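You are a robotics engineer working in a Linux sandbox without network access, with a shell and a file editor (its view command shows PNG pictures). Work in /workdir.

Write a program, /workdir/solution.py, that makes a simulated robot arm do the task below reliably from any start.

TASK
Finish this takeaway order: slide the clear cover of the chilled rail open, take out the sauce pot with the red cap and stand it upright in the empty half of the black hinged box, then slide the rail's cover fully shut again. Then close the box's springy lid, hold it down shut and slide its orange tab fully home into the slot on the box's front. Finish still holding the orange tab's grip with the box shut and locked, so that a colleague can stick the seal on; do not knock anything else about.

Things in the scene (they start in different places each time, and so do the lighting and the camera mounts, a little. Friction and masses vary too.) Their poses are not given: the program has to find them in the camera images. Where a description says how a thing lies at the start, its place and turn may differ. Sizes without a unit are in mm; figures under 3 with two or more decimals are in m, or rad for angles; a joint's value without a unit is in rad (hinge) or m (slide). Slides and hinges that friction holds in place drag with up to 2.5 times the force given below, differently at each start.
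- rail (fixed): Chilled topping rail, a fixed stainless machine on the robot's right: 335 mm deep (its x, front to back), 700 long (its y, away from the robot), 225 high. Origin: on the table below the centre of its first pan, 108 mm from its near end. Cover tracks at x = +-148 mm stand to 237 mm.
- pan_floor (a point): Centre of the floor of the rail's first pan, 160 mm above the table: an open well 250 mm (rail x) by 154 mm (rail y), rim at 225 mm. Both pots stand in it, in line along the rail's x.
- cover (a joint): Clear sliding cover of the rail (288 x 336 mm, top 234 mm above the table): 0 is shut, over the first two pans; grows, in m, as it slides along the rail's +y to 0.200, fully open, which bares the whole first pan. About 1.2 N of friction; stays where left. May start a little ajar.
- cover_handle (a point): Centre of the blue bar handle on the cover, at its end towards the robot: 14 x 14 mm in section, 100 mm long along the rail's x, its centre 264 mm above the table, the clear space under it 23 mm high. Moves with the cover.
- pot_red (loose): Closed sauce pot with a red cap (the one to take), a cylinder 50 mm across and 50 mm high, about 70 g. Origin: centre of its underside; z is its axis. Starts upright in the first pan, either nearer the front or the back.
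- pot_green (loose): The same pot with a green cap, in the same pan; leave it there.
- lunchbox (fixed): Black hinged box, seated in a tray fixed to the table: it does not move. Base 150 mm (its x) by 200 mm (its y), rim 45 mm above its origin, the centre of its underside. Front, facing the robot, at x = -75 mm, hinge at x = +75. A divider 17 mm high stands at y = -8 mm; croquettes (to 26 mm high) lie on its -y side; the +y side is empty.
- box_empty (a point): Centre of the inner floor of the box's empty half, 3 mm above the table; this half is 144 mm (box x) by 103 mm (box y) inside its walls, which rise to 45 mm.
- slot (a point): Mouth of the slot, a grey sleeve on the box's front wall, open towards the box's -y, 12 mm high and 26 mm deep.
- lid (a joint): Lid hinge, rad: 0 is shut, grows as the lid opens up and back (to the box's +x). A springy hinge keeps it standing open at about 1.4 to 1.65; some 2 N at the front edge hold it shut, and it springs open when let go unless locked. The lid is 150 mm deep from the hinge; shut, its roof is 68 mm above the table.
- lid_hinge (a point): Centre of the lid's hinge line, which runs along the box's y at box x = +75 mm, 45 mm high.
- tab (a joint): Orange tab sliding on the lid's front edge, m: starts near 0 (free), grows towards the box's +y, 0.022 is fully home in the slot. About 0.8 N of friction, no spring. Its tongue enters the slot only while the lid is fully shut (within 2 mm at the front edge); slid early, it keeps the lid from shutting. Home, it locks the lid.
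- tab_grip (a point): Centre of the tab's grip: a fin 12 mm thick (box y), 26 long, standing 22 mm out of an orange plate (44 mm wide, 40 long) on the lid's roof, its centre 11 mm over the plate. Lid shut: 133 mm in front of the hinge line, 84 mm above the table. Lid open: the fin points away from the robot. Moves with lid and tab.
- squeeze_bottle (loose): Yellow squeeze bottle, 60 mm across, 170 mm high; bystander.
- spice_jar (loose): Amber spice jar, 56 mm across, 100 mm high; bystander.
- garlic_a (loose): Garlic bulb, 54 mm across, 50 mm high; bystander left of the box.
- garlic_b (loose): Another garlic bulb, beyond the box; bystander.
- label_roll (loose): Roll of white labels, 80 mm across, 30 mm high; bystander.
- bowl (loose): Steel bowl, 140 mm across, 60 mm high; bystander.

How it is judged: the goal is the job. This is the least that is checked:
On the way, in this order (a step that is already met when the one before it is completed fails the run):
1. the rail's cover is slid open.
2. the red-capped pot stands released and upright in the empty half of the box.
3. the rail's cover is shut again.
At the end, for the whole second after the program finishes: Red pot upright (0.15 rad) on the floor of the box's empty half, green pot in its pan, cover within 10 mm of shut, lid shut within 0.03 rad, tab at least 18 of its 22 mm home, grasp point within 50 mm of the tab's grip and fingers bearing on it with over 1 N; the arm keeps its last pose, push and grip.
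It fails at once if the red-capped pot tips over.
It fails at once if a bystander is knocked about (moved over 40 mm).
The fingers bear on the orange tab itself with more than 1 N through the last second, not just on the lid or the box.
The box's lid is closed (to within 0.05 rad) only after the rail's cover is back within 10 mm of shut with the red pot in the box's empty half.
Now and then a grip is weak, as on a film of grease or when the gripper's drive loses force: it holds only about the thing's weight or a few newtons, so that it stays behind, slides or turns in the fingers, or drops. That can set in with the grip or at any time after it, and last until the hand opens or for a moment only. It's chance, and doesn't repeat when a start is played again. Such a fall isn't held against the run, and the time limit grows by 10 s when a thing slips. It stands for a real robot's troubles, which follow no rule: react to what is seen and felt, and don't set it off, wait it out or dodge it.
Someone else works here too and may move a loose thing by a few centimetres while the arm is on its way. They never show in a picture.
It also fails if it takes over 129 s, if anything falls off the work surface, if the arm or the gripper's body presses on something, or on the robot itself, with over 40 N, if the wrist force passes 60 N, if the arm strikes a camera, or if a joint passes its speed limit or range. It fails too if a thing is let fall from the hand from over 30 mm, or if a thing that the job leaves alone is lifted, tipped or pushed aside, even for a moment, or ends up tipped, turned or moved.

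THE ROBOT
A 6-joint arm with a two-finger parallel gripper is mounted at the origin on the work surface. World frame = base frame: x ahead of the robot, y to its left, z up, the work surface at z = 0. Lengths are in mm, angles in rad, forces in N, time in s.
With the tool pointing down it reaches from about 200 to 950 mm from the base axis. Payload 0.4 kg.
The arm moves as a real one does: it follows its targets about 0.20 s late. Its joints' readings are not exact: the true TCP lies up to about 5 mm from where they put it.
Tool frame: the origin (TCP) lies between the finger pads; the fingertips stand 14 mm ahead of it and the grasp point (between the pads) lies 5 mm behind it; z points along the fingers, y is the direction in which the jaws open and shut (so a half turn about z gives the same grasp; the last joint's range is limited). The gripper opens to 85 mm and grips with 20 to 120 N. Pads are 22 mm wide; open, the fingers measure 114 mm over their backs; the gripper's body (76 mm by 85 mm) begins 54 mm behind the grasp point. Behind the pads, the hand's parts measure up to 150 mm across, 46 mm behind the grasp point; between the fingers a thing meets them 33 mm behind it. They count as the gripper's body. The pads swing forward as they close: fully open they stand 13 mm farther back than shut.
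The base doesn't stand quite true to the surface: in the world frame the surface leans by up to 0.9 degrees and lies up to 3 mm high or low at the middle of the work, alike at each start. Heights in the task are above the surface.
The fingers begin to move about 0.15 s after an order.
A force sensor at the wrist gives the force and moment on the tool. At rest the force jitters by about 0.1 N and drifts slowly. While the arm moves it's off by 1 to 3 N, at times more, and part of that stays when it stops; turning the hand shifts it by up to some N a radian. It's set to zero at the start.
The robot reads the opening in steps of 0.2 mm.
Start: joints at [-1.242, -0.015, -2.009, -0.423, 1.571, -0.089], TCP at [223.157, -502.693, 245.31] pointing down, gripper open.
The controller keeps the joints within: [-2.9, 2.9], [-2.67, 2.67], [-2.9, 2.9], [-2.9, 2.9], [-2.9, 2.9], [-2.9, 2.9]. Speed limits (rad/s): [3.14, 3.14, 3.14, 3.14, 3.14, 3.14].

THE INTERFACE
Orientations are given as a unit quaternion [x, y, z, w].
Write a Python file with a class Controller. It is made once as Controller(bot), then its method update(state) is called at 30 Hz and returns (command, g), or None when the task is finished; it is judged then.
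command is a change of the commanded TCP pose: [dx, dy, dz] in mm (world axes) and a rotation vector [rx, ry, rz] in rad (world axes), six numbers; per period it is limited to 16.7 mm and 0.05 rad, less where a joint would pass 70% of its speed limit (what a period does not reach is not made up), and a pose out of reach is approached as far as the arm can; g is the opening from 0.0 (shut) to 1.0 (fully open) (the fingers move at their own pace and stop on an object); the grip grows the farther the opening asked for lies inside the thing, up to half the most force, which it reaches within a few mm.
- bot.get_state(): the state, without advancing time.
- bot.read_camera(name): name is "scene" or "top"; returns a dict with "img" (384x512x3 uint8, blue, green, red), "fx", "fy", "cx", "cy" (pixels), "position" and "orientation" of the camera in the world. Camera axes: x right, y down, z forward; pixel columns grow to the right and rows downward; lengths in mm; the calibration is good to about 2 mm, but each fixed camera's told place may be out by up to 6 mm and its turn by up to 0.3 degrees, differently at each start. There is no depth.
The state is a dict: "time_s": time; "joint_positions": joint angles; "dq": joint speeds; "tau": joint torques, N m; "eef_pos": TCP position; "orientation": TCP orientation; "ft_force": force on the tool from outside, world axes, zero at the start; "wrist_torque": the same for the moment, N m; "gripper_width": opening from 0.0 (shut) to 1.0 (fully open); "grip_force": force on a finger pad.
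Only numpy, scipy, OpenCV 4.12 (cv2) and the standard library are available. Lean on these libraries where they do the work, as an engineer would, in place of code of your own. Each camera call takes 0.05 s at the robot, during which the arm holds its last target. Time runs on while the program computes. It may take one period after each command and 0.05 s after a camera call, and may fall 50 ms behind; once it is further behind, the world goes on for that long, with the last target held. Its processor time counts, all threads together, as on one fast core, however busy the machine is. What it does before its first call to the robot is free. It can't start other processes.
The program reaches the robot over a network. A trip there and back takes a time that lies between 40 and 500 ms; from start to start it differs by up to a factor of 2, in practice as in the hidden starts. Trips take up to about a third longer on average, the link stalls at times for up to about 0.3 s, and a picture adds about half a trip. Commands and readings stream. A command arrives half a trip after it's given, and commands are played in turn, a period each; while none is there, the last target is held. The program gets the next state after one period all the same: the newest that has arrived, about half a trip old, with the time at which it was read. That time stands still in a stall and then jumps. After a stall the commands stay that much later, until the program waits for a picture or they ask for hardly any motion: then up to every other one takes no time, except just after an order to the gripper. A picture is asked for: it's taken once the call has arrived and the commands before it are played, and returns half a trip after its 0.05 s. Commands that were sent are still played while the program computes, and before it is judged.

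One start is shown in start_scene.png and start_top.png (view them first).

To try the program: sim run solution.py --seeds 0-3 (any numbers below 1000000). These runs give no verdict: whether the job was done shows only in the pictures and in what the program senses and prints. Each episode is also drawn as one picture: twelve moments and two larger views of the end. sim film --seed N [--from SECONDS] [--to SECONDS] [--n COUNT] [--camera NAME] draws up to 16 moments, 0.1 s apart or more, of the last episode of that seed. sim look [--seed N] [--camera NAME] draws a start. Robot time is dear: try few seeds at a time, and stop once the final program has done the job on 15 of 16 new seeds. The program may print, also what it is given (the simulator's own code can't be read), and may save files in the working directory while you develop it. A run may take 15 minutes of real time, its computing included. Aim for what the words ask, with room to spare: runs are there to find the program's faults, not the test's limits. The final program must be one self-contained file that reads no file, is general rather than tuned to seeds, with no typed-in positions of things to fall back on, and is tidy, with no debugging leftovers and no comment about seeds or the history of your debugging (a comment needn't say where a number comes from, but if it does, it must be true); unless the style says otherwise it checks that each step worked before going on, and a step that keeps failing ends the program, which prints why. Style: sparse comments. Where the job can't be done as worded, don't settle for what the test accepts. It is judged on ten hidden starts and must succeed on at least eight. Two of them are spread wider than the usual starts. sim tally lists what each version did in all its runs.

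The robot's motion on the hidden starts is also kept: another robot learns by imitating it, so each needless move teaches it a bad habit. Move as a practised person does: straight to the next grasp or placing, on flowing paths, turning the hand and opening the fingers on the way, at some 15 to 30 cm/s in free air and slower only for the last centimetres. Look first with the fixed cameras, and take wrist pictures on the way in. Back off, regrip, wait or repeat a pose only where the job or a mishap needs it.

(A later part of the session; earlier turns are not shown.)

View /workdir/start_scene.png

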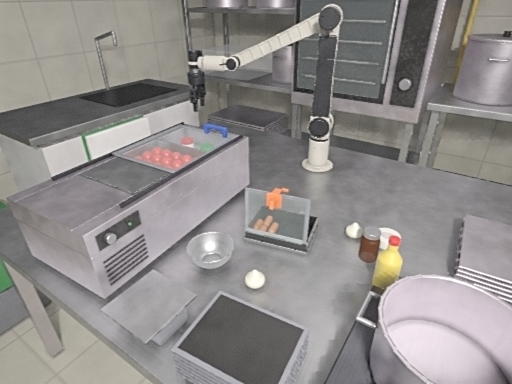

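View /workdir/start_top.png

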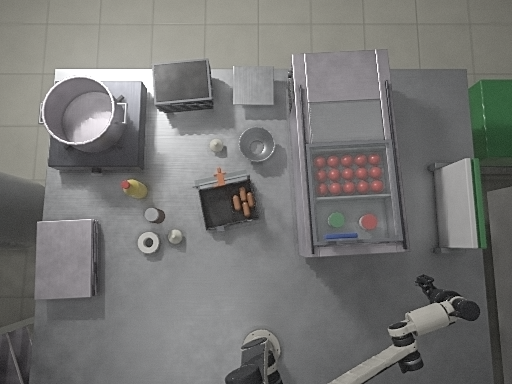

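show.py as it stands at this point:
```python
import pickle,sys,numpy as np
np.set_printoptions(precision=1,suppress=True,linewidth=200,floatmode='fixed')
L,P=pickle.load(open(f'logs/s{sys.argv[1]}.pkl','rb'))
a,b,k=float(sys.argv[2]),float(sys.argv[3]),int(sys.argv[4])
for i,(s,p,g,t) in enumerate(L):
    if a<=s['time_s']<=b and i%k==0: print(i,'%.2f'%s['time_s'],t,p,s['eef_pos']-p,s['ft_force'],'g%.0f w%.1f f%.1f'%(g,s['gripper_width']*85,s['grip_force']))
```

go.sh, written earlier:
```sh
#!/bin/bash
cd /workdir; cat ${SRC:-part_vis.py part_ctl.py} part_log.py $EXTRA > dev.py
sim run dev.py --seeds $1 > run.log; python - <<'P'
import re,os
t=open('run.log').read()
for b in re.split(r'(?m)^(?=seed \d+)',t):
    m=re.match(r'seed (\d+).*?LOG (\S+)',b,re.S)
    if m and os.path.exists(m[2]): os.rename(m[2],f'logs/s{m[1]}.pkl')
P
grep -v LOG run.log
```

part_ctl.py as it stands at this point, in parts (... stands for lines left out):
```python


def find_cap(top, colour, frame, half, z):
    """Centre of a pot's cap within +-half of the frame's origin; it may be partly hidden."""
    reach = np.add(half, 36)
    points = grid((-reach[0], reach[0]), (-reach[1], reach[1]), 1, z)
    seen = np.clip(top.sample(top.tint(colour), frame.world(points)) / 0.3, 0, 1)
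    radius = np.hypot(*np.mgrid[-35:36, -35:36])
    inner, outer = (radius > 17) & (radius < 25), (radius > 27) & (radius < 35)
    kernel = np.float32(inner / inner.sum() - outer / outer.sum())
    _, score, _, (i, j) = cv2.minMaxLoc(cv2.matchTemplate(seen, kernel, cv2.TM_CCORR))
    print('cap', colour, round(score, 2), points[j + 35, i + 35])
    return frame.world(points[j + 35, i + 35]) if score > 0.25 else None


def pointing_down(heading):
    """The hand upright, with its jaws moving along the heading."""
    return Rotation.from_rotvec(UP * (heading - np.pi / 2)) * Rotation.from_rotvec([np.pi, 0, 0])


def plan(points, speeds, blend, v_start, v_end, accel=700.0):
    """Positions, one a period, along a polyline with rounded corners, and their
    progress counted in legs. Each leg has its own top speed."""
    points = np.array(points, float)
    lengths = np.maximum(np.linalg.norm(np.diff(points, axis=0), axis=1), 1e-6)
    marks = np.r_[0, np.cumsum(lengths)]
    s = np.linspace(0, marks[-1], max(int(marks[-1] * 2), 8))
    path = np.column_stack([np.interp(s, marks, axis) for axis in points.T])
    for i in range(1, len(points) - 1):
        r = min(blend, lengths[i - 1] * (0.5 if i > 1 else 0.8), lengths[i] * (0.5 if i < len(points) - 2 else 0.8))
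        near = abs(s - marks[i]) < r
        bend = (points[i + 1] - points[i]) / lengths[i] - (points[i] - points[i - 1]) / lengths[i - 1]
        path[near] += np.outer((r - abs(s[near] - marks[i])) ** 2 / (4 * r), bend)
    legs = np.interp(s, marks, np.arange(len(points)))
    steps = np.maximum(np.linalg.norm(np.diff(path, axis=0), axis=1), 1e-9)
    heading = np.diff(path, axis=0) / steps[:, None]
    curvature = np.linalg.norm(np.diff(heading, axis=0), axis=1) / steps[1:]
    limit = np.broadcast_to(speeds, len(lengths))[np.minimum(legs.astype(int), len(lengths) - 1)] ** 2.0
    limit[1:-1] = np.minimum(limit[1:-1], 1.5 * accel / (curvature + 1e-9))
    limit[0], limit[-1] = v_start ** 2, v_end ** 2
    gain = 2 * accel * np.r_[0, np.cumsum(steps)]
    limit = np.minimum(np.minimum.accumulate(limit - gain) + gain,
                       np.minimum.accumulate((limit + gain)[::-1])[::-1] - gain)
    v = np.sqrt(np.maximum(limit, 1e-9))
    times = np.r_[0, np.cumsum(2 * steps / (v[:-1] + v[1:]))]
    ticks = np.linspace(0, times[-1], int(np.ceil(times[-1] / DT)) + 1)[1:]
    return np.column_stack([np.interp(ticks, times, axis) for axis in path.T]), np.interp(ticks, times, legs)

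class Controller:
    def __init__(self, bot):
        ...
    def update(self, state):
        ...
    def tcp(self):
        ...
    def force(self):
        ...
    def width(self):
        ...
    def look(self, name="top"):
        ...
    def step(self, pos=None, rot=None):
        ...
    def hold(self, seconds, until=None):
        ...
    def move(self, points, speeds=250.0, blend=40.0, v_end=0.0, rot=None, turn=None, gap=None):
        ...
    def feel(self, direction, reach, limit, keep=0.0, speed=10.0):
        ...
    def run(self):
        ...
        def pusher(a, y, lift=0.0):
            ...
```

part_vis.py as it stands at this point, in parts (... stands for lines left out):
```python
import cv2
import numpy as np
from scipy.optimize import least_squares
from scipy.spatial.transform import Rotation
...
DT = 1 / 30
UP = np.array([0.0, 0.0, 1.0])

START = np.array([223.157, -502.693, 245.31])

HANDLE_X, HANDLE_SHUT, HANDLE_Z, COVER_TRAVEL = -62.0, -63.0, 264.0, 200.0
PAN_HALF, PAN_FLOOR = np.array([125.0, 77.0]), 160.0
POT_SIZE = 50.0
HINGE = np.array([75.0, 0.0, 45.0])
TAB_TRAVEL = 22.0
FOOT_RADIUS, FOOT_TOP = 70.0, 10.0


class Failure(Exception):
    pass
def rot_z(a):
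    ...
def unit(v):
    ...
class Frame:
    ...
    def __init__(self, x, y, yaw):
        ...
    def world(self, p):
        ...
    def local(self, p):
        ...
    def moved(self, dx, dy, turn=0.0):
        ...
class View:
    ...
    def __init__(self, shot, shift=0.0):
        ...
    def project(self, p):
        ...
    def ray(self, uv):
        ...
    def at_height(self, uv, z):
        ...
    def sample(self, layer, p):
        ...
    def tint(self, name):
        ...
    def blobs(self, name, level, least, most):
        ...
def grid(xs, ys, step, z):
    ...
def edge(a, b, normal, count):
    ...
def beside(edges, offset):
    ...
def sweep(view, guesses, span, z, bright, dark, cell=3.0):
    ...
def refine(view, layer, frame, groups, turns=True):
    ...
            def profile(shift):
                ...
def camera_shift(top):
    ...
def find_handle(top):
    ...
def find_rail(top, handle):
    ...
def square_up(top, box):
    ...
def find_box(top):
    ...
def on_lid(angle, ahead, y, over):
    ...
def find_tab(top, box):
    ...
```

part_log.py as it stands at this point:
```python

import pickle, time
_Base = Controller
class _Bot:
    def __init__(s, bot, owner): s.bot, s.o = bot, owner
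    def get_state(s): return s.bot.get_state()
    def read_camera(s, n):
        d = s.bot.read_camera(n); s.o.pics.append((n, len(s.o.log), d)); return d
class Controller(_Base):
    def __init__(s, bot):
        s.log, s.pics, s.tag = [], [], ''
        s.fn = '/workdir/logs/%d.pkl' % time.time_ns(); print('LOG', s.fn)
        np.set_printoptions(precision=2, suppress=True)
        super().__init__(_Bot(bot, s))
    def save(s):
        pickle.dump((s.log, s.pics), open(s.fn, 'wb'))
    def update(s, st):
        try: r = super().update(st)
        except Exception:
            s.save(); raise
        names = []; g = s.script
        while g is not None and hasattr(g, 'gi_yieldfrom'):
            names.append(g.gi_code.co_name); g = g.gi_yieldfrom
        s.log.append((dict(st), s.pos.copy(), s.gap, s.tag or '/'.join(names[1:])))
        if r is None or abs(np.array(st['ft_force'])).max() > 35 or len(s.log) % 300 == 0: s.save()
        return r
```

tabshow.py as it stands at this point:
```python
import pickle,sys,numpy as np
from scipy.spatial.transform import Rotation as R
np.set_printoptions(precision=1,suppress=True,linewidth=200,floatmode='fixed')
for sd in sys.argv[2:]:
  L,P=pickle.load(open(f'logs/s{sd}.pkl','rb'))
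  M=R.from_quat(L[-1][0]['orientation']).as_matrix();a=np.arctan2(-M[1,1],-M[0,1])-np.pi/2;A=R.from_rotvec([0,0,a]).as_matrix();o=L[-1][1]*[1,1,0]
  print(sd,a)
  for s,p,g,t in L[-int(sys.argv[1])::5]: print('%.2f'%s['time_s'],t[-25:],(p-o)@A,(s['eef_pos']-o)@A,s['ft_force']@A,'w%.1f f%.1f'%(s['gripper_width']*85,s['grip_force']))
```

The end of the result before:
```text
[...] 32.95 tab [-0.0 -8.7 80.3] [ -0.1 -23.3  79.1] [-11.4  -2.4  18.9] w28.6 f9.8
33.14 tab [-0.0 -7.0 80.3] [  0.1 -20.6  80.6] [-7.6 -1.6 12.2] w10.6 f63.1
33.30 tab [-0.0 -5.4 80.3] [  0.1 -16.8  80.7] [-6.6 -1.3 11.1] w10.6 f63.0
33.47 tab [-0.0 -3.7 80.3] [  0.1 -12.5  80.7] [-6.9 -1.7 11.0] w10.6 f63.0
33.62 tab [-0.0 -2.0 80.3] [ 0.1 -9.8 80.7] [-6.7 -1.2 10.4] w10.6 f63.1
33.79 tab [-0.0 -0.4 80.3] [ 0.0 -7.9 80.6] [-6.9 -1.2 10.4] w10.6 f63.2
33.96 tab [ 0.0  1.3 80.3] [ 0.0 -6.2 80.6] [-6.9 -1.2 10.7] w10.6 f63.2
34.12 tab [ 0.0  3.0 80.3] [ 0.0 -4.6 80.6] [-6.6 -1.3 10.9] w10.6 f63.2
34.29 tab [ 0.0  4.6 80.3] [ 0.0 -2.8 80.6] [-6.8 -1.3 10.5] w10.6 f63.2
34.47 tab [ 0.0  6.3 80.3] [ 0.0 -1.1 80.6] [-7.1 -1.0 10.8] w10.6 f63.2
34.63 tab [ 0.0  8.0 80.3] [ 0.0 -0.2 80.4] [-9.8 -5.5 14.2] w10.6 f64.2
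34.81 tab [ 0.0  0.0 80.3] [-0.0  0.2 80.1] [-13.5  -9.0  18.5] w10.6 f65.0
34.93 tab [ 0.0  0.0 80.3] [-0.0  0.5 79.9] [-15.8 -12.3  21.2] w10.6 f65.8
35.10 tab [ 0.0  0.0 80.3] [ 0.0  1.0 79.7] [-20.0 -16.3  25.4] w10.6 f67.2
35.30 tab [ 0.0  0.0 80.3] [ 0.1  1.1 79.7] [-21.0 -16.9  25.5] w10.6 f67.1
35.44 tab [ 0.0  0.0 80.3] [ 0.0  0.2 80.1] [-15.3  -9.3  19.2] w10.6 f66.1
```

```bash
cd /workdir; python - <<'E'
plan=open('plan.txt').read()
new='''

def find_cap(top, colour, frame, half, z):
    """Centre of a pot's cap within +-half of the frame's origin, and how much of its outline shows."""
    reach = np.add(half, 36)
    points = grid((-reach[0], reach[0]), (-reach[1], reach[1]), 1, z)
    world = frame.world(points)
    tint = top.tint(colour)
    chroma = top.sample(tint * (top.img.max(2) + 8), world)
    coloured = (top.sample(tint, world) > 0.17)[35:-35, 35:-35]
    if coloured.sum() < 300:
        return None, 0.0
    seen = np.clip(chroma / np.percentile(chroma[35:-35, 35:-35][coloured], 70), 0, 1)
    radius = np.hypot(*np.mgrid[-35:36, -35:36])
    inner, outer = (radius > 17) & (radius < 25), (radius > 26) & (radius < 34)
    kernel = np.float32(inner / inner.sum() - outer / outer.sum())
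    _, score, _, (i, j) = cv2.minMaxLoc(cv2.matchTemplate(np.float32(seen), kernel, cv2.TM_CCORR))
    print('cap', colour, round(score, 2), points[j + 35, i + 35])
    return (world[j + 35, i + 35], score) if score > 0.2 else (None, 0.0)


def pointing_down(heading):
    """The hand upright, with its jaws moving along the heading."""
    return Rotation.from_rotvec(UP * (heading - np.pi / 2)) * Rotation.from_rotvec([np.pi, 0, 0])


def choose_grasp(pot, frame, half, other, liked):
    """Heading and opening that keep the fingers clear of a well's walls and of the other pot."""
    options = []
    for gap in (74, 66, 60):
        outline = np.array([[x * (gap / 2 + out), y, 0] for x in (-1, 1) for out in (0, 9, 18) for y in (-14, 0, 14)])
        for heading in liked + np.arange(-8, 17) * np.pi / 24:
            fingers = pot + outline @ rot_z(heading).T
            room = (half - abs(frame.local(fingers)[:, :2])).min()
            if other is not None:
                room = min(room, np.linalg.norm((fingers - other)[:, :2], axis=1).min() - POT_SIZE / 2 - 2)
            options.append((min(room, (gap - POT_SIZE) / 2, 10) - abs(heading - liked), heading, gap))
    return max(options)[1:]


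''' + plan + '''class Arm:
    """Motions, as generators that yield one command a period."""

    def __init__(self, state):
        self.state = state
        self.pos = START.copy()
        jaws = -Rotation.from_quat(state["orientation"]).as_matrix()[:, 1]
        self.rot = pointing_down(np.arctan2(jaws[1], jaws[0]))
        self.velocity = np.zeros(3)
        self.gap = FULL_GAP

    @property
    def tcp(self):
        return np.array(self.state["eef_pos"], float)

    @property
    def force(self):
        return np.array(self.state["ft_force"], float)

    @property
    def width(self):
        return FULL_GAP * self.state["gripper_width"]

    @property
    def grip(self):
        return self.state["grip_force"]

    def step(self, pos=None, rot=None):
        pos = self.pos if pos is None else pos
        rot = self.rot if rot is None else rot
        command = np.r_[pos - self.pos, (rot * self.rot.inv()).as_rotvec()]
        self.pos, self.rot, self.velocity = pos, rot, command[:3] / DT
        return command, self.gap / FULL_GAP

    def hold(self, seconds, until=None):
        for _ in range(round(seconds / DT)):
            if until and until():
                return True
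            yield self.step()
        return False

    def move(self, points, speeds, blend=40.0, v_end=0.0, rot=None, turn=None, gap=None, abort=None):
        """Flow through the points. The hand turns to rot over the legs turn = (from, to),
        and gap = (leg, opening) orders the fingers on the way. False if aborted."""
        first, swing = self.rot, np.zeros(3) if rot is None else (rot * self.rot.inv()).as_rotvec()
        turn = turn or (0, len(points))
        speeds = np.array(np.broadcast_to(speeds, len(points)), float)
        while True:
            path, legs = plan([self.pos, *points], speeds, blend, np.linalg.norm(self.velocity), v_end)
            start, stop = np.searchsorted(legs, turn)
            stop = max(stop, start + 1)
            ramp = np.arange(1, stop - start + 1)
            rates = np.minimum(np.minimum(ramp, ramp[::-1]), 8)
            if np.linalg.norm(swing) * rates.max() / rates.sum() < MAX_TURN:
                break
            speeds[int(turn[0]):int(np.ceil(turn[1]))] *= 0.9
        shares = np.r_[np.zeros(start), np.cumsum(rates) / rates.sum(), np.ones(len(path))]
        for p, leg, share in zip(path, legs, shares):
            if abort and abort():
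                while np.linalg.norm(self.velocity) > 10:
                    yield self.step(self.pos + 0.7 * self.velocity * DT)
                return False
            if gap and leg >= gap[0]:
                self.gap = gap[1]
            yield self.step(p, Rotation.from_rotvec(swing * share) * first)
        if not v_end:
            self.velocity = np.zeros(3)
        return True

    def feel(self, direction, expected, beyond, limit, ease, creep=CREEP):
        """Slow down towards a contact expected so far ahead, creep on until it is felt and take
        the pressure off again but for what easing back leaves. Returns where it was felt, or None."""
        target, pushes, waited = self.pos + expected * direction, [], 0.0
        while waited < 1.0:
            pushes.append(-self.force @ direction)
            early = (target - self.tcp) @ direction
            if early < 30 and min(pushes[-2:]) - np.median(pushes[-45:][:20]) > limit + 4 * (early > 6):
                contact = self.tcp
                print('felt', round(early, 1), round((self.pos - contact) @ direction, 1))
                yield self.step(self.pos - direction * np.clip((self.pos - contact) @ direction + ease, 0, 16))
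                self.velocity = np.zeros(3)
                return contact
            left = (target - self.pos) @ direction
            if left < -beyond:
                waited += DT
                if waited < 0.9 and (self.pos - self.tcp) @ direction < 1:
                    waited = 0.9
            yield self.step(self.pos + direction * DT * max(SLOWING * (left - 1), creep) * (left >= -beyond))
        return None


class Controller:
    def __init__(self, bot):
        self.bot = bot
        self.arm = Arm(bot.get_state())
        self.shift = 0.0
        self.script = self.run()

    def update(self, state):
        self.arm.state = state
        try:
            return next(self.script, None)
        except Failure as why:
            print("Stopped:", why)
            return None

    def look(self):
        return View(self.bot.read_camera("top"), self.shift)

    def run(self):
        self.survey()
        yield from self.open_cover()
        yield from self.deliver_pot()
        yield from self.shut_cover()
        yield from self.lock_box()
        self.look(); self.bot.read_camera('scene')

    def survey(self):
        top = self.look()
        self.shift = camera_shift(top)
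        top.pos += self.shift
        handle = find_handle(top)
        if handle is None:
            raise Failure("the cover's handle is not to be seen")
        self.rail, self.box = find_rail(top, handle), find_box(top)
        self.handle_y = self.rail.local(handle)[1]
        self.lid_angle, self.tab_y = find_tab(top, self.box)
        self.pot, self.green = (self.cap_in_pan(top, colour)[0] for colour in ("red", "green"))
        if self.pot is None:
            raise Failure("the red-capped pot is not to be seen in the pan")
        print(self.shift, self.rail.origin, self.rail.yaw, self.box.origin, self.box.yaw, self.lid_angle, self.tab_y, self.handle_y)

    def cap_in_pan(self, top, colour):
        return find_cap(top, colour, self.rail, PAN_HALF - 20, PAN_FLOOR + POT_SIZE)

    def at_handle(self, y, above=0.0):
        return self.rail.world([HANDLE_X, y, HANDLE_Z + 1 + above])

    def take_handle(self, way, lead):
        """Leave by the points of the way and grip the handle, a little ahead in the direction of the slide."""
        arm = self.arm
        y = self.handle_y + 2 * lead
        yield from arm.move([*way, self.at_handle(y, 58), self.at_handle(y)], [250] * len(way) + [FAST, 120], 50,
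                            rot=pointing_down(self.rail.yaw + np.pi / 2), turn=(len(way) - 0.3, len(way) + 1.1),
                            gap=(len(way), 45))
        arm.gap = 11

    def release_handle(self):
        self.arm.gap = 32
        yield from self.arm.hold(0.2)

    def open_cover(self):
        arm = self.arm
        arm.gap = 45
        way = np.r_[arm.pos[:2] + 0.1 * (self.at_handle(self.handle_y) - arm.pos)[:2], 305]
        for _ in range(TRIES):
            yield from self.take_handle([way], 1)
            yield from arm.hold(0.4)
            goal = HANDLE_SHUT + COVER_TRAVEL - 5
            before = arm.force
            yield from arm.move([self.at_handle(goal)], 180)
            yield from self.release_handle()
            top = yield from self.hover_over_pan([arm.pos + 48 * UP])
            handle = find_handle(top)
            self.handle_y = goal if handle is None else self.rail.local(handle)[1]
            print('handle', self.handle_y - goal)
            if self.handle_y > goal - 12:
                self.handle_y = goal
                return
            way = arm.pos + 40 * UP
        raise Failure("the cover does not slide open")

    def plan_grasp(self):
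        return choose_grasp(self.pot, self.rail, PAN_HALF, self.green, self.rail.yaw + np.pi / 2)

    def hover_over_pan(self, way):
        """Go above the pot and look again, since it may have been moved."""
        heading, gap = self.plan_grasp()
        yield from self.arm.move([*way, self.pot + 104 * UP, self.pot + 70 * UP], 230, rot=pointing_down(heading),
                                 turn=(0.8, 3), gap=(1, gap))
        top = self.look()
        self.bot.read_camera('scene')
        red, green = (self.cap_in_pan(top, colour)[0] for colour in ("red", "green"))
        if red is not None and np.linalg.norm(red - self.pot) > 4:
            print('MOVED')
            self.pot = red
        if green is not None:
            self.green = green
        return top

    def deliver_pot(self):
        arm, rail, box = self.arm, self.rail, self.box
        for _ in range(TRIES):
            heading, gap = self.plan_grasp()
            print('grasp', heading, gap)
            arm.gap = gap
            yield from arm.move([self.pot + 40 * UP, self.pot - 17 * UP], [150, 100], rot=pointing_down(heading), turn=(0, 1))
            arm.gap = 36
            yield from arm.hold(0.5)
            lost = lambda: arm.width < 42
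            spot = box.world([*POT_SPOT, 3 + 33])
            side = rail.world([-200, 0.3 * rail.local(spot)[1], 305])
            carried = yield from arm.move([np.r_[self.pot[:2], 310], side, box.world([-35, 35, 225]), spot + 20 * UP],
                                          [200, FAST, FAST, 170], 60, SLOWING * 19,
                                          pointing_down(box.yaw + np.pi / 2), (1, 3), abort=lost)
            if carried:
                yield from arm.feel(-UP, 20, 3, 4, 0.5)
                print('set', box.local(arm.tcp), arm.force, arm.width)
                self.placed = box.local(arm.tcp)
                arm.gap = 61
                yield from arm.hold(0.3)
                return
            print('LOST', arm.tcp, arm.state['time_s'])
            yield from arm.hold(1)
            self.look(); self.bot.read_camera('scene')
            raise Failure('lost')

    def shut_cover(self):
        arm, rail = self.arm, self.rail
        way = self.box.world([-32, POT_SPOT[1], 235])
        yield from self.take_handle([way], -1)
        yield from arm.hold(0.1)
        top = self.look()
        pot, score = find_cap(top, "red", self.box, (55, 80), 53)
        print('seen', self.box.local(pot) - self.placed, find_tab(top, self.box))
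        yield from arm.move([self.at_handle(HANDLE_SHUT + 16)], 180, v_end=SLOWING * 13)
        stop = yield from arm.feel(-rail.axes[:, 1], 14, 12, 4, 0.5)
        print('shut', rail.local(stop), arm.force, arm.width)
        yield from self.release_handle()

    def pushing_lid(self, angle, y, clear=0.0):
        """Where the TCP is when the fingertips' near corners rest on the tab's plate."""
        return self.box.world(on_lid(angle, 142 - 8 * np.sin(angle), y, 28 + clear) + [11, 0, 8.5])

    def lock_box(self):
        arm, box = self.arm, self.box
        # The fingers straddle the fin, so that it can turn between them, and drift a little
        # towards -y, so that they cannot drag the tab along early.
        behind = self.pushing_lid(self.lid_angle, self.tab_y + 2, 14)
        arc = [self.pushing_lid(a, self.tab_y - 2 + 4 * a / self.lid_angle)
               for a in np.linspace(self.lid_angle - 0.1, 0.08, 12)]
        yield from arm.move([arm.pos + 45 * UP, behind + 85 * UP, behind, *arc], [200, FAST, 110] + [150] * len(arc),
                            45, SLOWING * 10, pointing_down(box.yaw + np.pi / 2), (0.8, 2))
        down = self.pushing_lid(0, self.tab_y - 2) - arm.pos
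        rest = yield from arm.feel(-UP, -down[2], 8, 4, 0.3)
        print('lid', box.local(rest), arm.force)
        arm.gap = 8
        yield from arm.hold(0.15)
        home = yield from arm.feel(box.axes[:, 1], 26, 12, 5, 0, 8)
        yield from arm.hold(0.8)
        print('tab', box.local(home)[1] - self.tab_y, box.local(arm.tcp), arm.force, arm.width)
'''
open('part_ctl.py','w').write(new)
s=open('part_vis.py').read()
s=s.replace('245.31])\n','245.31])\nFULL_GAP = 85.0\nFAST, CREEP, SLOWING, MAX_TURN = 280.0, 5.0, 2.5, 0.047\nTRIES = 3\n').replace('POT_SIZE = 50.0','POT_SIZE = 50.0\nPOT_SPOT = (-22.0, 42.0)')
open('part_vis.py','w').write(s)
s=open('part_log.py').read()
s=s.replace('s.pos.copy(), s.gap','s.arm.pos.copy(), s.arm.gap')
open('part_log.py','w').write(s)
E
cat > grips.py <<'E'
import pickle,sys,numpy as np
for sd in sys.argv[1:]:
    L,P=pickle.load(open(f'logs/s{sd}.pkl','rb'))
    out=[];pk={}
    for s,p,g,t in L:
        k=t.split('/')[0];pk[k]=max(pk.get(k,0),round(np.linalg.norm(s['ft_force'])))
    run=[]
    for i,(s,p,g,t) in enumerate(L):
        w=s['gripper_width']*85
        weak=w>g+.8 and s['grip_force']<45 and i>40 and all(x[2]==g for x in L[i-36:i])
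        if weak: run.append((s['time_s'],t,w,s['grip_force'],s['eef_pos'][2]))
        elif run: out.append('%.1f-%.1f %s w%.1f f%.0f z%.0f'%(run[0][0],run[-1][0],*run[len(run)//2][1:]));run=[]
    if run: out.append('%.1f-end %s w%.1f f%.0f z%.0f'%(run[0][0],*run[len(run)//2][1:]))
    print(sd,pk,out)
E
./go.sh 4-11; python grips.py 4 5 6 7 8 9 10 11
```

```text
seed 4: ran (33.76 s, 0.17 s of it while the program computed)
  peaks (forces smoothed over 0.04 s; joint_speed as a share of its limit): {'wrist_N': 28.72, 'joint_speed': 0.32}
  printed:
    cap red 0.44 [-54.  -6. 210.]
    cap green 0.47 [ 57.  -4. 210.]
    [ 1.61 -5.6  -0.  ] [ 465.5  -294.45    0.  ] -1.5941444632522277 [482.43 172.26   0.  ] 0.26775494153059287 1.4534741678993066 4.739224137931035 -35.05709937179195
    cap red 0.46 [-60.  -5. 210.]
    cap green 0.34 [ 60.  -5. 210.]
    MOVED
    handle -7.64697178363339
    grasp -0.023348136457331137 74
    felt 0.5 3.5
    set [-21.23  42.16  36.48] [-0.2  -0.02  6.25] 47.97822014051521
    cap red 0.57 [-20.  35.  53.]
    seen [ 1.23 -7.16 16.52] (np.float64(1.4538124252539533), np.float64(4.911949685534591))
    felt 2.9 3.0
    shut [-60.54 -58.12 264.12] [11.51 -9.55 -6.38] 12.421545667447305
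    felt -1.7 3.2
    lid [-52.63   3.19  79.84] [-7.28 -1.41 10.53]
    felt -3.7 8.4
    tab 27.961253571052186 [-51.85  31.78  80.56] [-9.87 -4.36 14.64] 10.713583138173302
seed 5: ran (34.88 s, 0.41 s of it while the program computed)
  peaks (forces smoothed over 0.04 s; joint_speed as a share of its limit): {'wrist_N': 29.46, 'joint_speed': 0.39}
  printed:
    cap red 0.56 [-65.  -6. 210.]
    cap green 0.48 [ 46.  10. 210.]
    [-0.05 -4.16 -0.  ] [ 493.77 -369.18    0.  ] -1.6195884812136756 [473.06 219.04   0.  ] -0.07130035838084708 1.5636019917692643 3.543824701195219 -51.96686254207754
    cap red 0.56 [-67.  -5. 210.]
    handle -7.298086827145994
    grasp -0.04879215441877904 74
    felt 0.0 3.0
    set [-21.48  42.37  35.99] [-2.14 -1.33  5.44] 47.97822014051521
    cap red 0.56 [-24.  35.  53.]
    seen [-2.52 -7.37 17.01] (np.float64(1.56369775134321), np.float64(3.457256461232604))
    felt -2.1 2.8
    shut [-58.63 -63.12 264.08] [  9.84 -11.93  -4.3 ] 12.576814988290396
    felt -1.9 3.0
    lid [-52.93   3.32  79.63] [-3.45 -2.84  6.49]
    felt -3.5 5.7
    tab 27.707394360254057 [-52.56  31.36  80.17] [-13.43  -8.18  17.72] 10.558313817330209
seed 6: ran (34.93 s, 0.22 s of it while the program computed)
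  peaks (forces smoothed over 0.04 s; joint_speed as a share of its limit): {'wrist_N': 33.01, 'joint_speed': 0.38}
  printed:
    cap red 0.57 [-50.  -1. 210.]
    cap green 0.48 [ 57. -12. 210.]
    [ 0.83  1.65 -0.  ] [ 478.82 -440.95    0.  ] -1.5932419403170395 [509.13 252.44   0.  ] -0.2741590826061486 1.5781840516091292 5.284294234592445 -60.40311246449934
    cap red 0.57 [-50.  -1. 210.]
    handle -4.699288842136696
    grasp -0.022445613522142915 74
    felt 0.4 3.4
    set [-21.56  42.46  36.35] [-3.04 -0.81  5.03] 48.133489461358316
    cap red 0.53 [-20.  40.  53.]
    seen [ 1.56 -2.46 16.65] (np.float64(1.5785720598828716), np.float64(5.203629032258065))
    felt -5.7 2.6
    shut [-61.04 -66.66 264.16] [ 7.18 -9.76 -4.65] 12.576814988290396
    felt -1.3 2.9
    lid [-53.97   4.66  80.18] [-7.23  0.1   6.93]
    felt 3.5 5.3
    tab 20.69604035175053 [-53.9   26.45  80.4 ] [-17.97  -7.28  19.87] 10.558313817330209
seed 7: ran (32.68 s, 0.17 s of it while the program computed)
  peaks (forces smoothed over 0.04 s; joint_speed as a share of its limit): {'wrist_N': 23.86, 'joint_speed': 0.32}
  printed:
    cap red 0.55 [ 59.  -3. 210.]
    cap green 0.53 [-61.   6. 210.]
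    [-0.05  1.87 -0.  ] [ 461.65 -271.08    0.  ] -1.6155036733564274 [503.3   94.21   0.  ] 0.2914815970433465 1.546682042257148 8.91746641074856 -41.75583631397096
    cap red 0.54 [ 58.  -2. 210.]
    cap green 0.52 [-61.   6. 210.]
    handle -6.513660403785963
    grasp -0.04470734656153086 74
    felt 1.1 4.0
    set [-21.42  41.99  37.08] [-2.65  0.16  4.44] 47.97822014051521
    cap red 0.58 [-23.  39.  53.]
    seen [-1.58 -2.99 15.92] (np.float64(1.5457356184435322), np.float64(8.939622641509434))
    felt -3.2 2.0
    shut [-61.21 -64.24 264.12] [10.51 -8.61 -6.17] 12.421545667447305
    felt -0.9 2.3
    lid [-52.86   6.61  80.58] [-6.77 -0.51  7.57]
    felt 3.8 10.6
    tab 20.41050158737432 [-51.59  28.37  81.43] [-7.48 -0.5   9.82] 10.713583138173302
seed 8: ran (34.14 s, 0.33 s of it while the program computed)
  peaks (forces smoothed over 0.04 s; joint_speed as a share of its limit): {'wrist_N': 30.84, 'joint_speed': 0.3}
  printed:
    cap red 0.56 [-52.  -5. 210.]
    cap green 0.48 [ 46.  -3. 210.]
    [ 2.33  1.52 -0.  ] [ 469.26 -291.12    0.  ] -1.526056252406875 [563.22 105.41   0.  ] -0.1503958596638309 1.5404313603874582 5.129411764705883 -47.89621083613902
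    cap red 0.53 [-55.  -3. 210.]
    handle -4.724849959447596
    grasp 0.04474007438802152 74
    felt 1.7 4.4
    set [-21.55  42.24  37.67] [0.47 0.37 4.  ] 47.97822014051521
    cap red 0.57 [-22.  38.  53.]
    seen [-0.45 -4.24 15.33] (np.float64(1.5383326864466431), np.float64(5.062992125984252))
    felt -4.1 2.6
    shut [-61.11 -65.12 264.03] [ 9.24 -7.89 -6.18] 12.421545667447305
    felt -0.4 4.4
    lid [-52.85   6.1   81.06] [-3.52  0.48  8.07]
    felt 0.3 8.0
    tab 23.881124501441317 [-52.54  29.01  81.59] [-14.68  -4.29  18.54] 10.558313817330209
seed 9: ran (33.86 s, 0.5 s of it while the program computed)
  peaks (forces smoothed over 0.04 s; joint_speed as a share of its limit): {'wrist_N': 24.57, 'joint_speed': 0.34}
  printed:
    cap red 0.56 [-55.   9. 210.]
    cap green 0.5 [ 45.  -2. 210.]
    [-5.12 -6.67 -0.  ] [ 449.62 -407.39    0.  ] -1.5329162654007855 [609.67  81.45   0.  ] -0.12064569961127841 1.4822840540291973 5.410207939508506 -43.53583904567668
    cap red 0.55 [-55.   9. 210.]
    handle -6.443868994168199
    grasp 0.03788006139411104 74
    felt 2.4 4.3
    set [-21.39  42.27  38.43] [-2.15  0.32  4.73] 47.97822014051521
    cap red 0.59 [-23.  37.  53.]
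    seen [-1.61 -5.27 14.57] (np.float64(1.4830650621570198), np.float64(5.332068311195446))
    felt -0.6 2.6
    shut [-60.19 -61.61 263.97] [  9.23 -12.87  -5.77] 12.576814988290396
    felt 0.3 3.4
    lid [-52.93   4.07  81.82] [-6.38 -0.44  6.53]
    felt -0.7 7.7
    tab 24.915423490808422 [-52.35  30.35  82.34] [-14.36  -5.22  15.6 ] 10.558313817330209
seed 10: ran (12.42 s, 0.33 s of it while the program computed)
  peaks (forces smoothed over 0.04 s; joint_speed as a share of its limit): {'wrist_N': 9.3, 'joint_speed': 0.38}
  printed:
    cap red 0.59 [ 51.   8. 210.]
    cap green 0.47 [-59.  -6. 210.]
    [ 4.08 -5.22 -0.  ] [ 419.7  -396.06    0.  ] -1.6251756881541897 [568.76 157.28   0.  ] -0.21045384179195972 1.4198793130001215 4.33587786259542 -42.758237936879354
    cap red 0.56 [ 51.   8. 210.]
    cap green 0.54 [-60. -11. 210.]
    handle -5.724878892920032
    grasp -0.05437936135929311 74
    LOST [ 424.21 -432.61  287.26] 9.175
    Stopped: lost
seed 11: ran (33.65 s, 0.27 s of it while the program computed)
  peaks (forces smoothed over 0.04 s; joint_speed as a share of its limit): {'wrist_N': 27.16, 'joint_speed': 0.33}
  printed:
    cap red 0.55 [-64.   9. 210.]
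    cap green 0.48 [ 60.   2. 210.]
    [ 6.62 -2.69 -0.  ] [ 490.01 -362.4     0.  ] -1.6469743412122124 [575.47  28.06   0.  ] 0.09420395018536958 1.588579947491916 3.7714808043875685 -48.786450113727085
    cap red 0.56 [-66.  10. 210.]
    cap green 0.48 [ 64.   0. 210.]
    handle -6.954867506893862
    grasp -0.07617801441731586 74
    felt 1.5 3.9
    set [-21.34  42.08  37.49] [-1.49 -0.14  5.25] 48.133489461358316
    cap red 0.59 [-26.  38.  53.]
    seen [-4.66 -4.08 15.51] (np.float64(1.5917855629855011), np.float64(3.6766917293233083))
    felt -1.8 3.0
    shut [-61.29 -62.79 264.16] [ 9.38 -9.17 -5.36] 12.576814988290396
    felt 0.1 3.0
    lid [-53.19   1.69  81.64] [-7.14 -0.7   7.61]
    felt -0.6 9.7
    tab 24.76955885165876 [-51.64  27.89  82.3 ] [-7.67 -2.55 11.97] 10.713583138173302
seed 4 drawn, picture: /workdir/pics/film_33_4.png
seed 5 drawn, picture: /workdir/pics/film_33_5.png
seed 6 drawn, picture: /workdir/pics/film_33_6.png
seed 7 drawn, picture: /workdir/pics/film_33_7.png
seed 8 drawn, picture: /workdir/pics/film_33_8.png
seed 9 drawn, picture: /workdir/pics/film_33_9.png
seed 10 drawn, picture: /workdir/pics/film_33_10.png
seed 11 drawn, picture: /workdir/pics/film_33_11.png
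8 run
4 {'open_cover': 12, 'deliver_pot': 22, 'shut_cover': 22, 'lock_box': 29, '': 18} []
5 {'open_cover': 14, 'deliver_pot': 13, 'shut_cover': 21, 'lock_box': 30, '': 24} []
6 {'open_cover': 10, 'deliver_pot': 12, 'shut_cover': 18, 'lock_box': 34, '': 28} []
7 {'open_cover': 11, 'deliver_pot': 20, 'shut_cover': 22, 'lock_box': 28, '': 12} []
8 {'open_cover': 12, 'deliver_pot': 12, 'shut_cover': 22, 'lock_box': 30, '': 24} []
9 {'open_cover': 12, 'deliver_pot': 23, 'shut_cover': 19, 'lock_box': 25, '': 22} []
10 {'open_cover': 11, 'deliver_pot': 5, '': 0} ['8.8-8.8 deliver_pot/move w46.1 f0 z221']
11 {'open_cover': 11, 'deliver_pot': 16, 'shut_cover': 20, 'lock_box': 27, '': 14} []
```

```bash
cd /workdir; python show.py 10 7 13 2; python - <<'E'
import pickle,cv2,numpy as np
T=[]
def crop(s,k):
    L,P=pickle.load(open(f'logs/s{s}.pkl','rb'));n,i,d=P[k]
    return cv2.resize(d['img'][150:270,300:460] if n=='top' else d['img'][80:200,120:280],None,fx=3,fy=3,interpolation=cv2.INTER_CUBIC)
cv2.imwrite('a.png',np.vstack([np.hstack([crop(4,0),crop(4,1),crop(4,2),crop(8,1)]),np.hstack([crop(5,1),crop(11,1),crop(10,3),crop(10,4)])]))
E
```

View /workdir/a.png

```text
162 7.04 deliver_pot/move [ 424.9 -447.4  232.2] [ 0.2 -0.2 45.1] [0.7 0.7 0.5] g74 w74.1 f0.0
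164 7.08 deliver_pot/move [ 424.9 -447.4  225.6] [ 0.2 -0.2 50.1] [ 0.6  0.4 -0.1] g74 w74.1 f0.0
166 7.17 deliver_pot/move [ 424.9 -447.4  219.0] [ 0.1 -0.1 48.4] [-0.0  0.1 -1.1] g74 w74.1 f0.0
168 7.25 deliver_pot/move [ 424.9 -447.4  212.3] [-0.0 -0.0 48.1] [ 0.4 -1.0 -0.4] g74 w74.1 f0.0
170 7.32 deliver_pot/move [ 424.9 -447.4  205.7] [ 0.0 -0.0 48.5] [0.4 0.1 0.5] g74 w74.1 f0.0
172 7.38 deliver_pot/move [ 424.9 -447.4  199.1] [-0.0 -0.1 49.5] [-0.3  0.4 -0.1] g74 w74.1 f0.0
174 7.45 deliver_pot/move [ 424.9 -447.4  194.5] [ 0.0 -0.1 46.8] [-0.2  1.2 -0.5] g74 w74.1 f0.0
176 7.50 deliver_pot/move [ 424.9 -447.4  193.0] [ 0.0 -0.1 43.3] [-0.1  0.7  0.9] g74 w74.1 f0.0
178 7.58 deliver_pot/hold [ 424.9 -447.4  193.0] [ 0.0 -0.1 35.2] [-0.3  1.0 -0.0] g36 w74.1 f0.0
180 7.65 deliver_pot/hold [ 424.9 -447.4  193.0] [ 0.0 -0.1 28.6] [ 0.7 -0.1  0.1] g36 w74.1 f0.0
182 7.72 deliver_pot/hold [ 424.9 -447.4  193.0] [ 0.0 -0.2 22.0] [ 0.0 -0.5  0.5] g36 w74.1 f0.0
184 7.76 deliver_pot/hold [ 424.9 -447.4  193.0] [ 0.0 -0.1 17.9] [-0.3 -0.3  0.7] g36 w74.1 f0.0
186 7.85 deliver_pot/hold [ 424.9 -447.4  193.0] [-0.1  0.0  9.7] [ 0.2  0.1 -0.1] g36 w74.1 f0.0
188 7.91 deliver_pot/hold [ 424.9 -447.4  193.0] [-0.2  0.1  5.8] [-0.4 -0.4 -0.1] g36 w74.1 f0.0
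190 7.98 deliver_pot/hold [ 424.9 -447.4  193.0] [-0.1  0.0  3.0] [-0.1 -0.5 -0.0] g36 w72.7 f0.0
192 8.03 deliver_pot/move [ 424.9 -447.4  193.4] [-0.1 -0.1  1.6] [-0.1 -0.1 -0.2] g36 w66.0 f0.0
194 8.09 deliver_pot/move [ 424.9 -447.4  196.5] [-0.0 -0.1 -2.2] [-0.0  0.6  0.1] g36 w57.6 f0.0
196 8.14 deliver_pot/move [ 424.9 -447.4  202.6] [ 0.1 -0.2 -8.5] [-0.0  0.6  0.2] g36 w50.2 f0.0
198 8.25 deliver_pot/move [ 424.9 -447.4  211.8] [  0.3  -0.8 -17.2] [ 0.0 -0.2  2.7] g36 w48.0 f63.1
200 8.31 deliver_pot/move [ 424.9 -447.4  224.0] [  0.4  -0.8 -29.4] [ 0.3 -0.1  3.2] g36 w48.0 f63.1
202 8.37 deliver_pot/move [ 424.9 -447.4  237.2] [  0.5  -0.7 -42.6] [ 0.2 -0.1  3.0] g36 w48.0 f63.3
204 8.45 deliver_pot/move [ 424.9 -447.4  250.5] [  0.3  -0.5 -56.4] [ 0.3 -0.0  0.7] g36 w49.5 f8.0
206 8.49 deliver_pot/move [ 425.0 -446.5  263.7] [ -0.1  -1.0 -69.9] [ 0.7 -0.0  0.5] g36 w49.7 f2.6
208 8.57 deliver_pot/move [ 425.5 -443.6  276.5] [ -1.8  -2.4 -83.5] [ 0.1  0.3 -0.6] g36 w49.7 f1.3
210 8.64 deliver_pot/move [ 426.3 -437.8  288.4] [ -3.2  -7.5 -91.9] [-1.2  0.6 -0.2] g36 w49.7 f1.2
212 8.72 deliver_pot/move [ 427.7 -428.7  298.1] [ -4.3 -17.3 -91.6] [-0.7  0.7 -0.7] g36 w49.7 f1.0
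214 8.77 deliver_pot/move [ 429.6 -415.9  305.0] [ -6.0 -30.7 -90.2] [-0.6  0.0 -1.6] g36 w49.4 f1.4
216 8.83 deliver_pot/move [ 431.6 -402.3  308.7] [ -7.3 -44.4 -82.2] [-0.1  1.6 -1.4] g36 w41.0 f0.0
218 8.90 deliver_pot/move [ 432.5 -395.7  310.6] [ -8.3 -51.1 -71.7] [-2.0  0.6 -1.0] g36 w36.0 f0.0
220 8.97 deliver_pot/move [ 433.0 -392.4  311.5] [ -9.0 -53.8 -60.0] [-0.8  0.4 -1.3] g36 w36.0 f0.0
222 9.05 deliver_pot/move [ 433.2 -390.8  311.9] [ -9.9 -53.3 -44.9] [-0.2  0.6 -0.6] g36 w36.0 f0.0
224 9.12 deliver_pot/move [ 433.4 -390.0  312.1] [-10.1 -49.5 -33.6] [ 0.8 -0.5  0.7] g36 w36.0 f0.0
226 9.18 deliver_pot/hold [ 433.4 -389.8  312.2] [ -9.2 -42.8 -24.9] [0.3 0.2 0.5] g36 w36.0 f0.0
228 9.25 deliver_pot/hold [ 433.4 -389.8  312.2] [ -6.4 -32.0 -14.8] [ 0.2 -0.6  0.8] g36 w36.0 f0.0
230 9.29 deliver_pot/hold [ 433.4 -389.8  312.2] [ -4.3 -25.8  -9.8] [ 0.2 -0.3 -0.4] g36 w36.0 f0.0
232 9.34 deliver_pot/hold [ 433.4 -389.8  312.2] [ -2.0 -18.4  -5.9] [-0.0 -1.2  0.1] g36 w36.0 f0.0
234 9.45 deliver_pot/hold [ 433.4 -389.8  312.2] [-0.1 -7.9 -2.2] [-0.2 -0.2 -0.7] g36 w36.0 f0.0
236 9.50 deliver_pot/hold [ 433.4 -389.8  312.2] [ 0.3 -5.0 -1.5] [ 0.1 -0.2 -0.0] g36 w36.0 f0.0
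238 9.57 deliver_pot/hold [ 433.4 -389.8  312.2] [ 0.3 -2.5 -0.9] [-0.1  0.3 -0.6] g36 w36.0 f0.0
240 9.65 deliver_pot/hold [ 433.4 -389.8  312.2] [ 0.3 -1.2 -0.6] [-0.2  0.8 -0.3] g36 w36.0 f0.0
242 9.72 deliver_pot/hold [ 433.4 -389.8  312.2] [ 0.2 -0.6 -0.4] [0.1 0.4 0.2] g36 w36.0 f0.0
244 9.76 deliver_pot/hold [ 433.4 -389.8  312.2] [ 0.1 -0.4 -0.4] [-0.2  0.1  0.0] g36 w36.0 f0.0
246 9.84 deliver_pot/hold [ 433.4 -389.8  312.2] [ 0.1 -0.2 -0.3] [-0.2  0.3  0.1] g36 w36.0 f0.0
248 9.92 deliver_pot/hold [ 433.4 -389.8  312.2] [ 0.0 -0.1 -0.2] [-0.1  0.2  0.0] g36 w36.0 f0.0
250 9.95 deliver_pot/hold [ 433.4 -389.8  312.2] [-0.0 -0.1 -0.2] [-0.3  0.3  0.1] g36 w36.0 f0.0
252 10.01 deliver_pot/hold [ 433.4 -389.8  312.2] [-0.0 -0.1 -0.1] [-0.3  0.3  0.1] g36 w36.0 f0.0
254 10.12 deliver_pot/hold [ 433.4 -389.8  312.2] [-0.0 -0.1 -0.1] [-0.3  0.1  0.2] g36 w36.0 f0.0
256 10.18  [ 433.4 -389.8  312.2] [-0.0 -0.1 -0.0] [-0.2  0.3  0.0] g36 w36.0 f0.0
```

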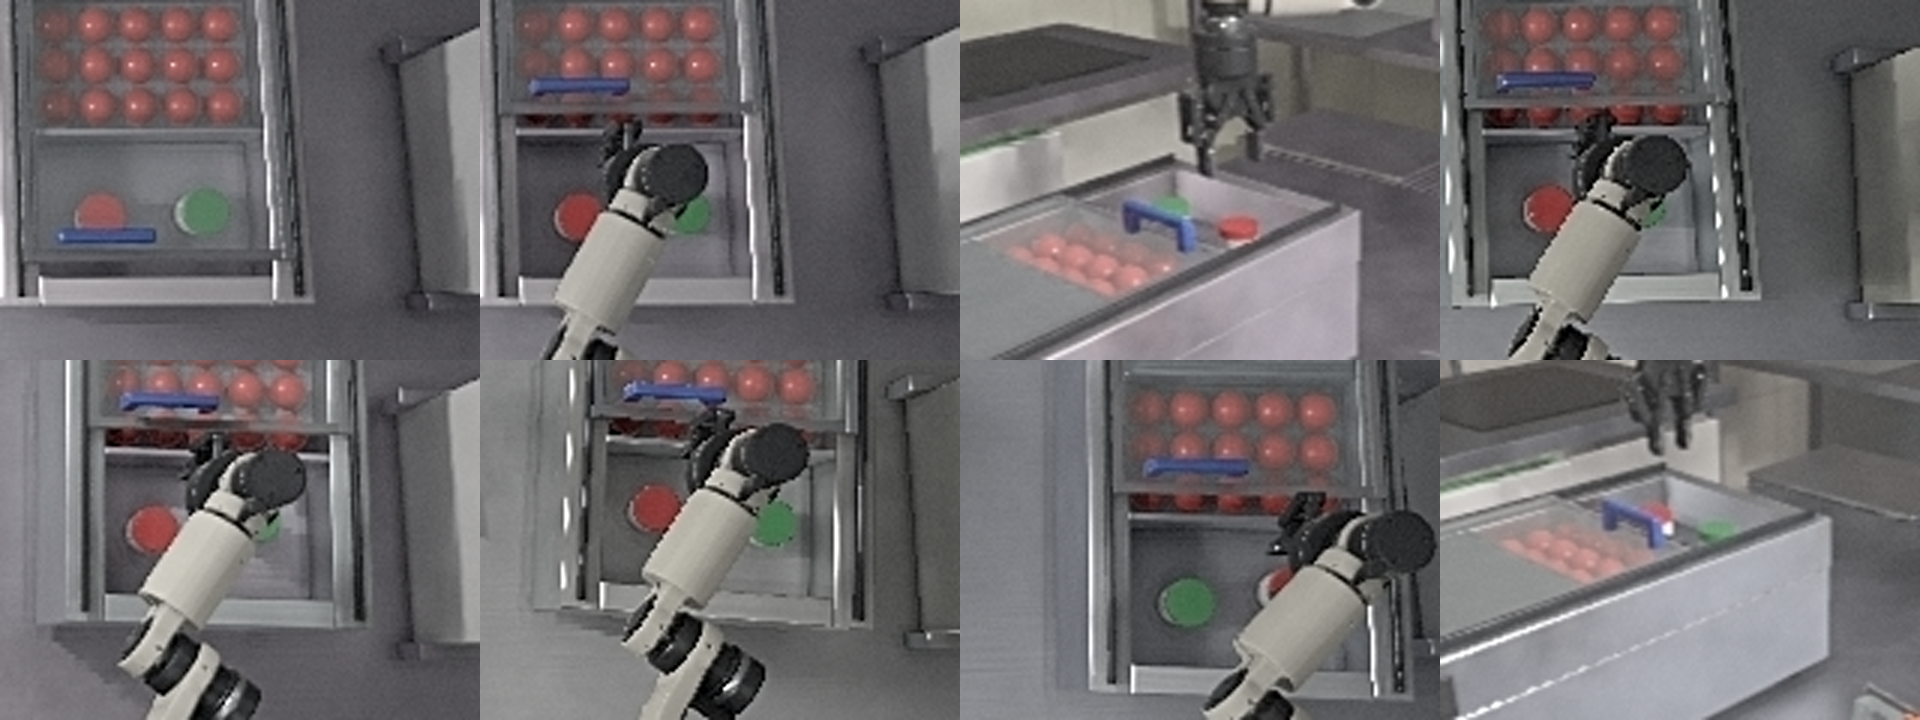

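```bash
cd /workdir; cat > cap.txt <<'E'
def find_cap(top, colour, frame, half, z, ignore=False):
    """Centre of a pot's cap within +-half of the frame's origin, and the share of its face that shows.
    The circle is fitted to the outer outline alone, so part of the cap may be hidden."""
    rim = 36
    points = frame.world(grid((-half[0] - rim, half[0] + rim), (-half[1] - rim, half[1] + rim), 1, z))
    tint = np.where(ignore, 0, top.tint(colour)).astype(np.float32)
    chroma = top.sample(tint * (top.img.max(2) + 8), points)
    coloured = top.sample(tint, points) > 0.17
    inner = np.s_[rim - 20:20 - rim, rim - 20:20 - rim]
    if coloured[inner].sum() < 300:
        return None, 0.0
    face = np.uint8(chroma > 0.5 * np.percentile(chroma[inner][coloured[inner]], 80))
    outline = cv2.morphologyEx(face, cv2.MORPH_GRADIENT, np.ones((2, 2)))
    beyond = np.hypot(*np.mgrid[-rim:rim + 1, -rim:rim + 1]) - CAP_RADIUS
    ring, disc, moat = np.exp(-beyond ** 2 / 3), beyond < 0, (beyond > 2.5) & (beyond < 9)
    score = (cv2.matchTemplate(np.float32(outline), np.float32(ring), cv2.TM_CCORR)
             + cv2.matchTemplate(np.float32(face), np.float32(0.02 * disc - 0.5 * moat), cv2.TM_CCORR))
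    i, j = cv2.minMaxLoc(score)[3]
    return points[j + rim, i + rim], face[j:j + 2 * rim + 1, i:i + 2 * rim + 1][disc].mean()
E
cat > t3.py <<'E'
import pickle
from part_vis import *
exec(open('cap.txt').read())
np.set_printoptions(precision=0,suppress=True)
for s in range(0,12):
    L,P=pickle.load(open(f'logs/s{s}.pkl','rb'));P=[d for n,i,d in P if n=='top']
    t=View(P[0]);sh=camera_shift(t);t.pos+=sh;rail=find_rail(t,find_handle(t));box=find_box(t)
    for CAP_RADIUS in(25,26.5):
        o=[]
        for k,c,f,h,z in((0,'red',rail,(105,57),210),(1,'red',rail,(105,57),210),(0,'green',rail,(105,57),210),(1,'green',rail,(105,57),210),(2,'red',box if s!=10 else rail,(55,80),53 if s!=10 else 210)):
            p,q=find_cap(View(P[k],sh),c,f,h,z);o.append('%s %.2f'%(None if p is None else f.local(p)[:2],q))
        print(s,CAP_RADIUS,' | '.join(o))
E
python t3.py
```

```text
0 25 [55.  9.] 0.96 | [55.  9.] 0.98 | [-53.   8.] 0.98 | [-53.   8.] 0.98 | [-22.  36.] 1.00
0 26.5 [55. 11.] 0.86 | [55. 10.] 0.90 | [-52.   6.] 0.88 | [-52.   6.] 0.88 | [-22.  36.] 0.95
1 25 [ 56. -11.] 0.94 | [ 56. -11.] 0.98 | [-61.  -3.] 0.99 | [-60.  -3.] 0.98 | [-20.  37.] 1.00
1 26.5 [ 56. -14.] 0.83 | [ 56. -13.] 0.88 | [-60.  -1.] 0.88 | [-61.  -1.] 0.88 | [-19.  37.] 0.92
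2 25 [51.  1.] 0.96 | [51.  1.] 0.87 | [-56.   3.] 0.96 | [-56.   3.] 0.98 | [-21.  36.] 1.00
2 26.5 [50.  4.] 0.85 | [52. -0.] 0.78 | [-56.   1.] 0.85 | [-57.   4.] 0.88 | [-21.  37.] 0.92
3 25 [ 58. -11.] 0.96 | [ 58. -11.] 0.99 | [-65.  -3.] 0.98 | [-66.  -3.] 0.99 | [-20.  40.] 1.00
3 26.5 [ 59. -14.] 0.85 | [ 59. -12.] 0.91 | [-66.  -4.] 0.88 | [-66.  -4.] 0.91 | [-20.  40.] 0.92
4 25 [-54. -11.] 0.71 | [-54.  -9.] 0.78 | [58. -3.] 0.98 | [59. -3.] 0.53 | [-20.  35.] 0.99
4 26.5 [-54. -13.] 0.62 | [-52.  -9.] 0.68 | [57. -2.] 0.91 | [58. -1.] 0.46 | [-20.  36.] 0.91
5 25 [-63.  -6.] 0.88 | [-66.  -5.] 0.94 | [46. 11.] 0.99 | None 0.00 | [-24.  36.] 0.98
5 26.5 [-68.  -3.] 0.77 | [-64.  -7.] 0.83 | [46. 10.] 0.92 | None 0.00 | [-25.  36.] 0.88
6 25 [-50.   1.] 0.91 | [-50.  -0.] 0.99 | [ 57. -12.] 1.00 | None 0.00 | [-20.  41.] 0.98
6 26.5 [-49.  -3.] 0.81 | [-49.  -1.] 0.90 | [ 57. -11.] 0.93 | None 0.00 | [-18.  40.] 0.87
7 25 [59. -2.] 0.96 | [59. -2.] 0.93 | [-61.   7.] 0.97 | [-61.   7.] 0.99 | [-22.  40.] 1.00
7 26.5 [60. -5.] 0.85 | [61. -4.] 0.83 | [-60.   5.] 0.85 | [-60.   6.] 0.89 | [-22.  40.] 0.95
8 25 [-52.  -5.] 0.93 | [-52.  -4.] 0.87 | [47. -3.] 0.99 | None 0.00 | [-22.  38.] 1.00
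8 26.5 [-55.  -3.] 0.81 | [-50.  -5.] 0.77 | [47. -2.] 0.92 | None 0.00 | [-22.  38.] 0.93
9 25 [-55.   9.] 0.94 | [-55.   9.] 0.98 | [46. -2.] 0.99 | None 0.00 | [-23.  37.] 1.00
9 26.5 [-54.   6.] 0.82 | [-55.   7.] 0.89 | [46. -3.] 0.91 | None 0.00 | [-23.  37.] 0.95
10 25 [52.  9.] 0.94 | [52.  9.] 0.98 | [-59. -10.] 0.86 | [-59. -10.] 0.98 | [24. 29.] 0.19
10 26.5 [52.  6.] 0.84 | [51. 11.] 0.88 | [-59. -12.] 0.76 | [-60.  -9.] 0.89 | [23. 30.] 0.17
11 25 [-64.  10.] 0.91 | [-64.   9.] 0.92 | [61.  2.] 0.99 | [61.  3.] 0.81 | [-25.  38.] 1.00
11 26.5 [-67.  11.] 0.79 | [-63.   8.] 0.82 | [60.  3.] 0.91 | [60.  4.] 0.73 | [-25.  38.] 0.94
```

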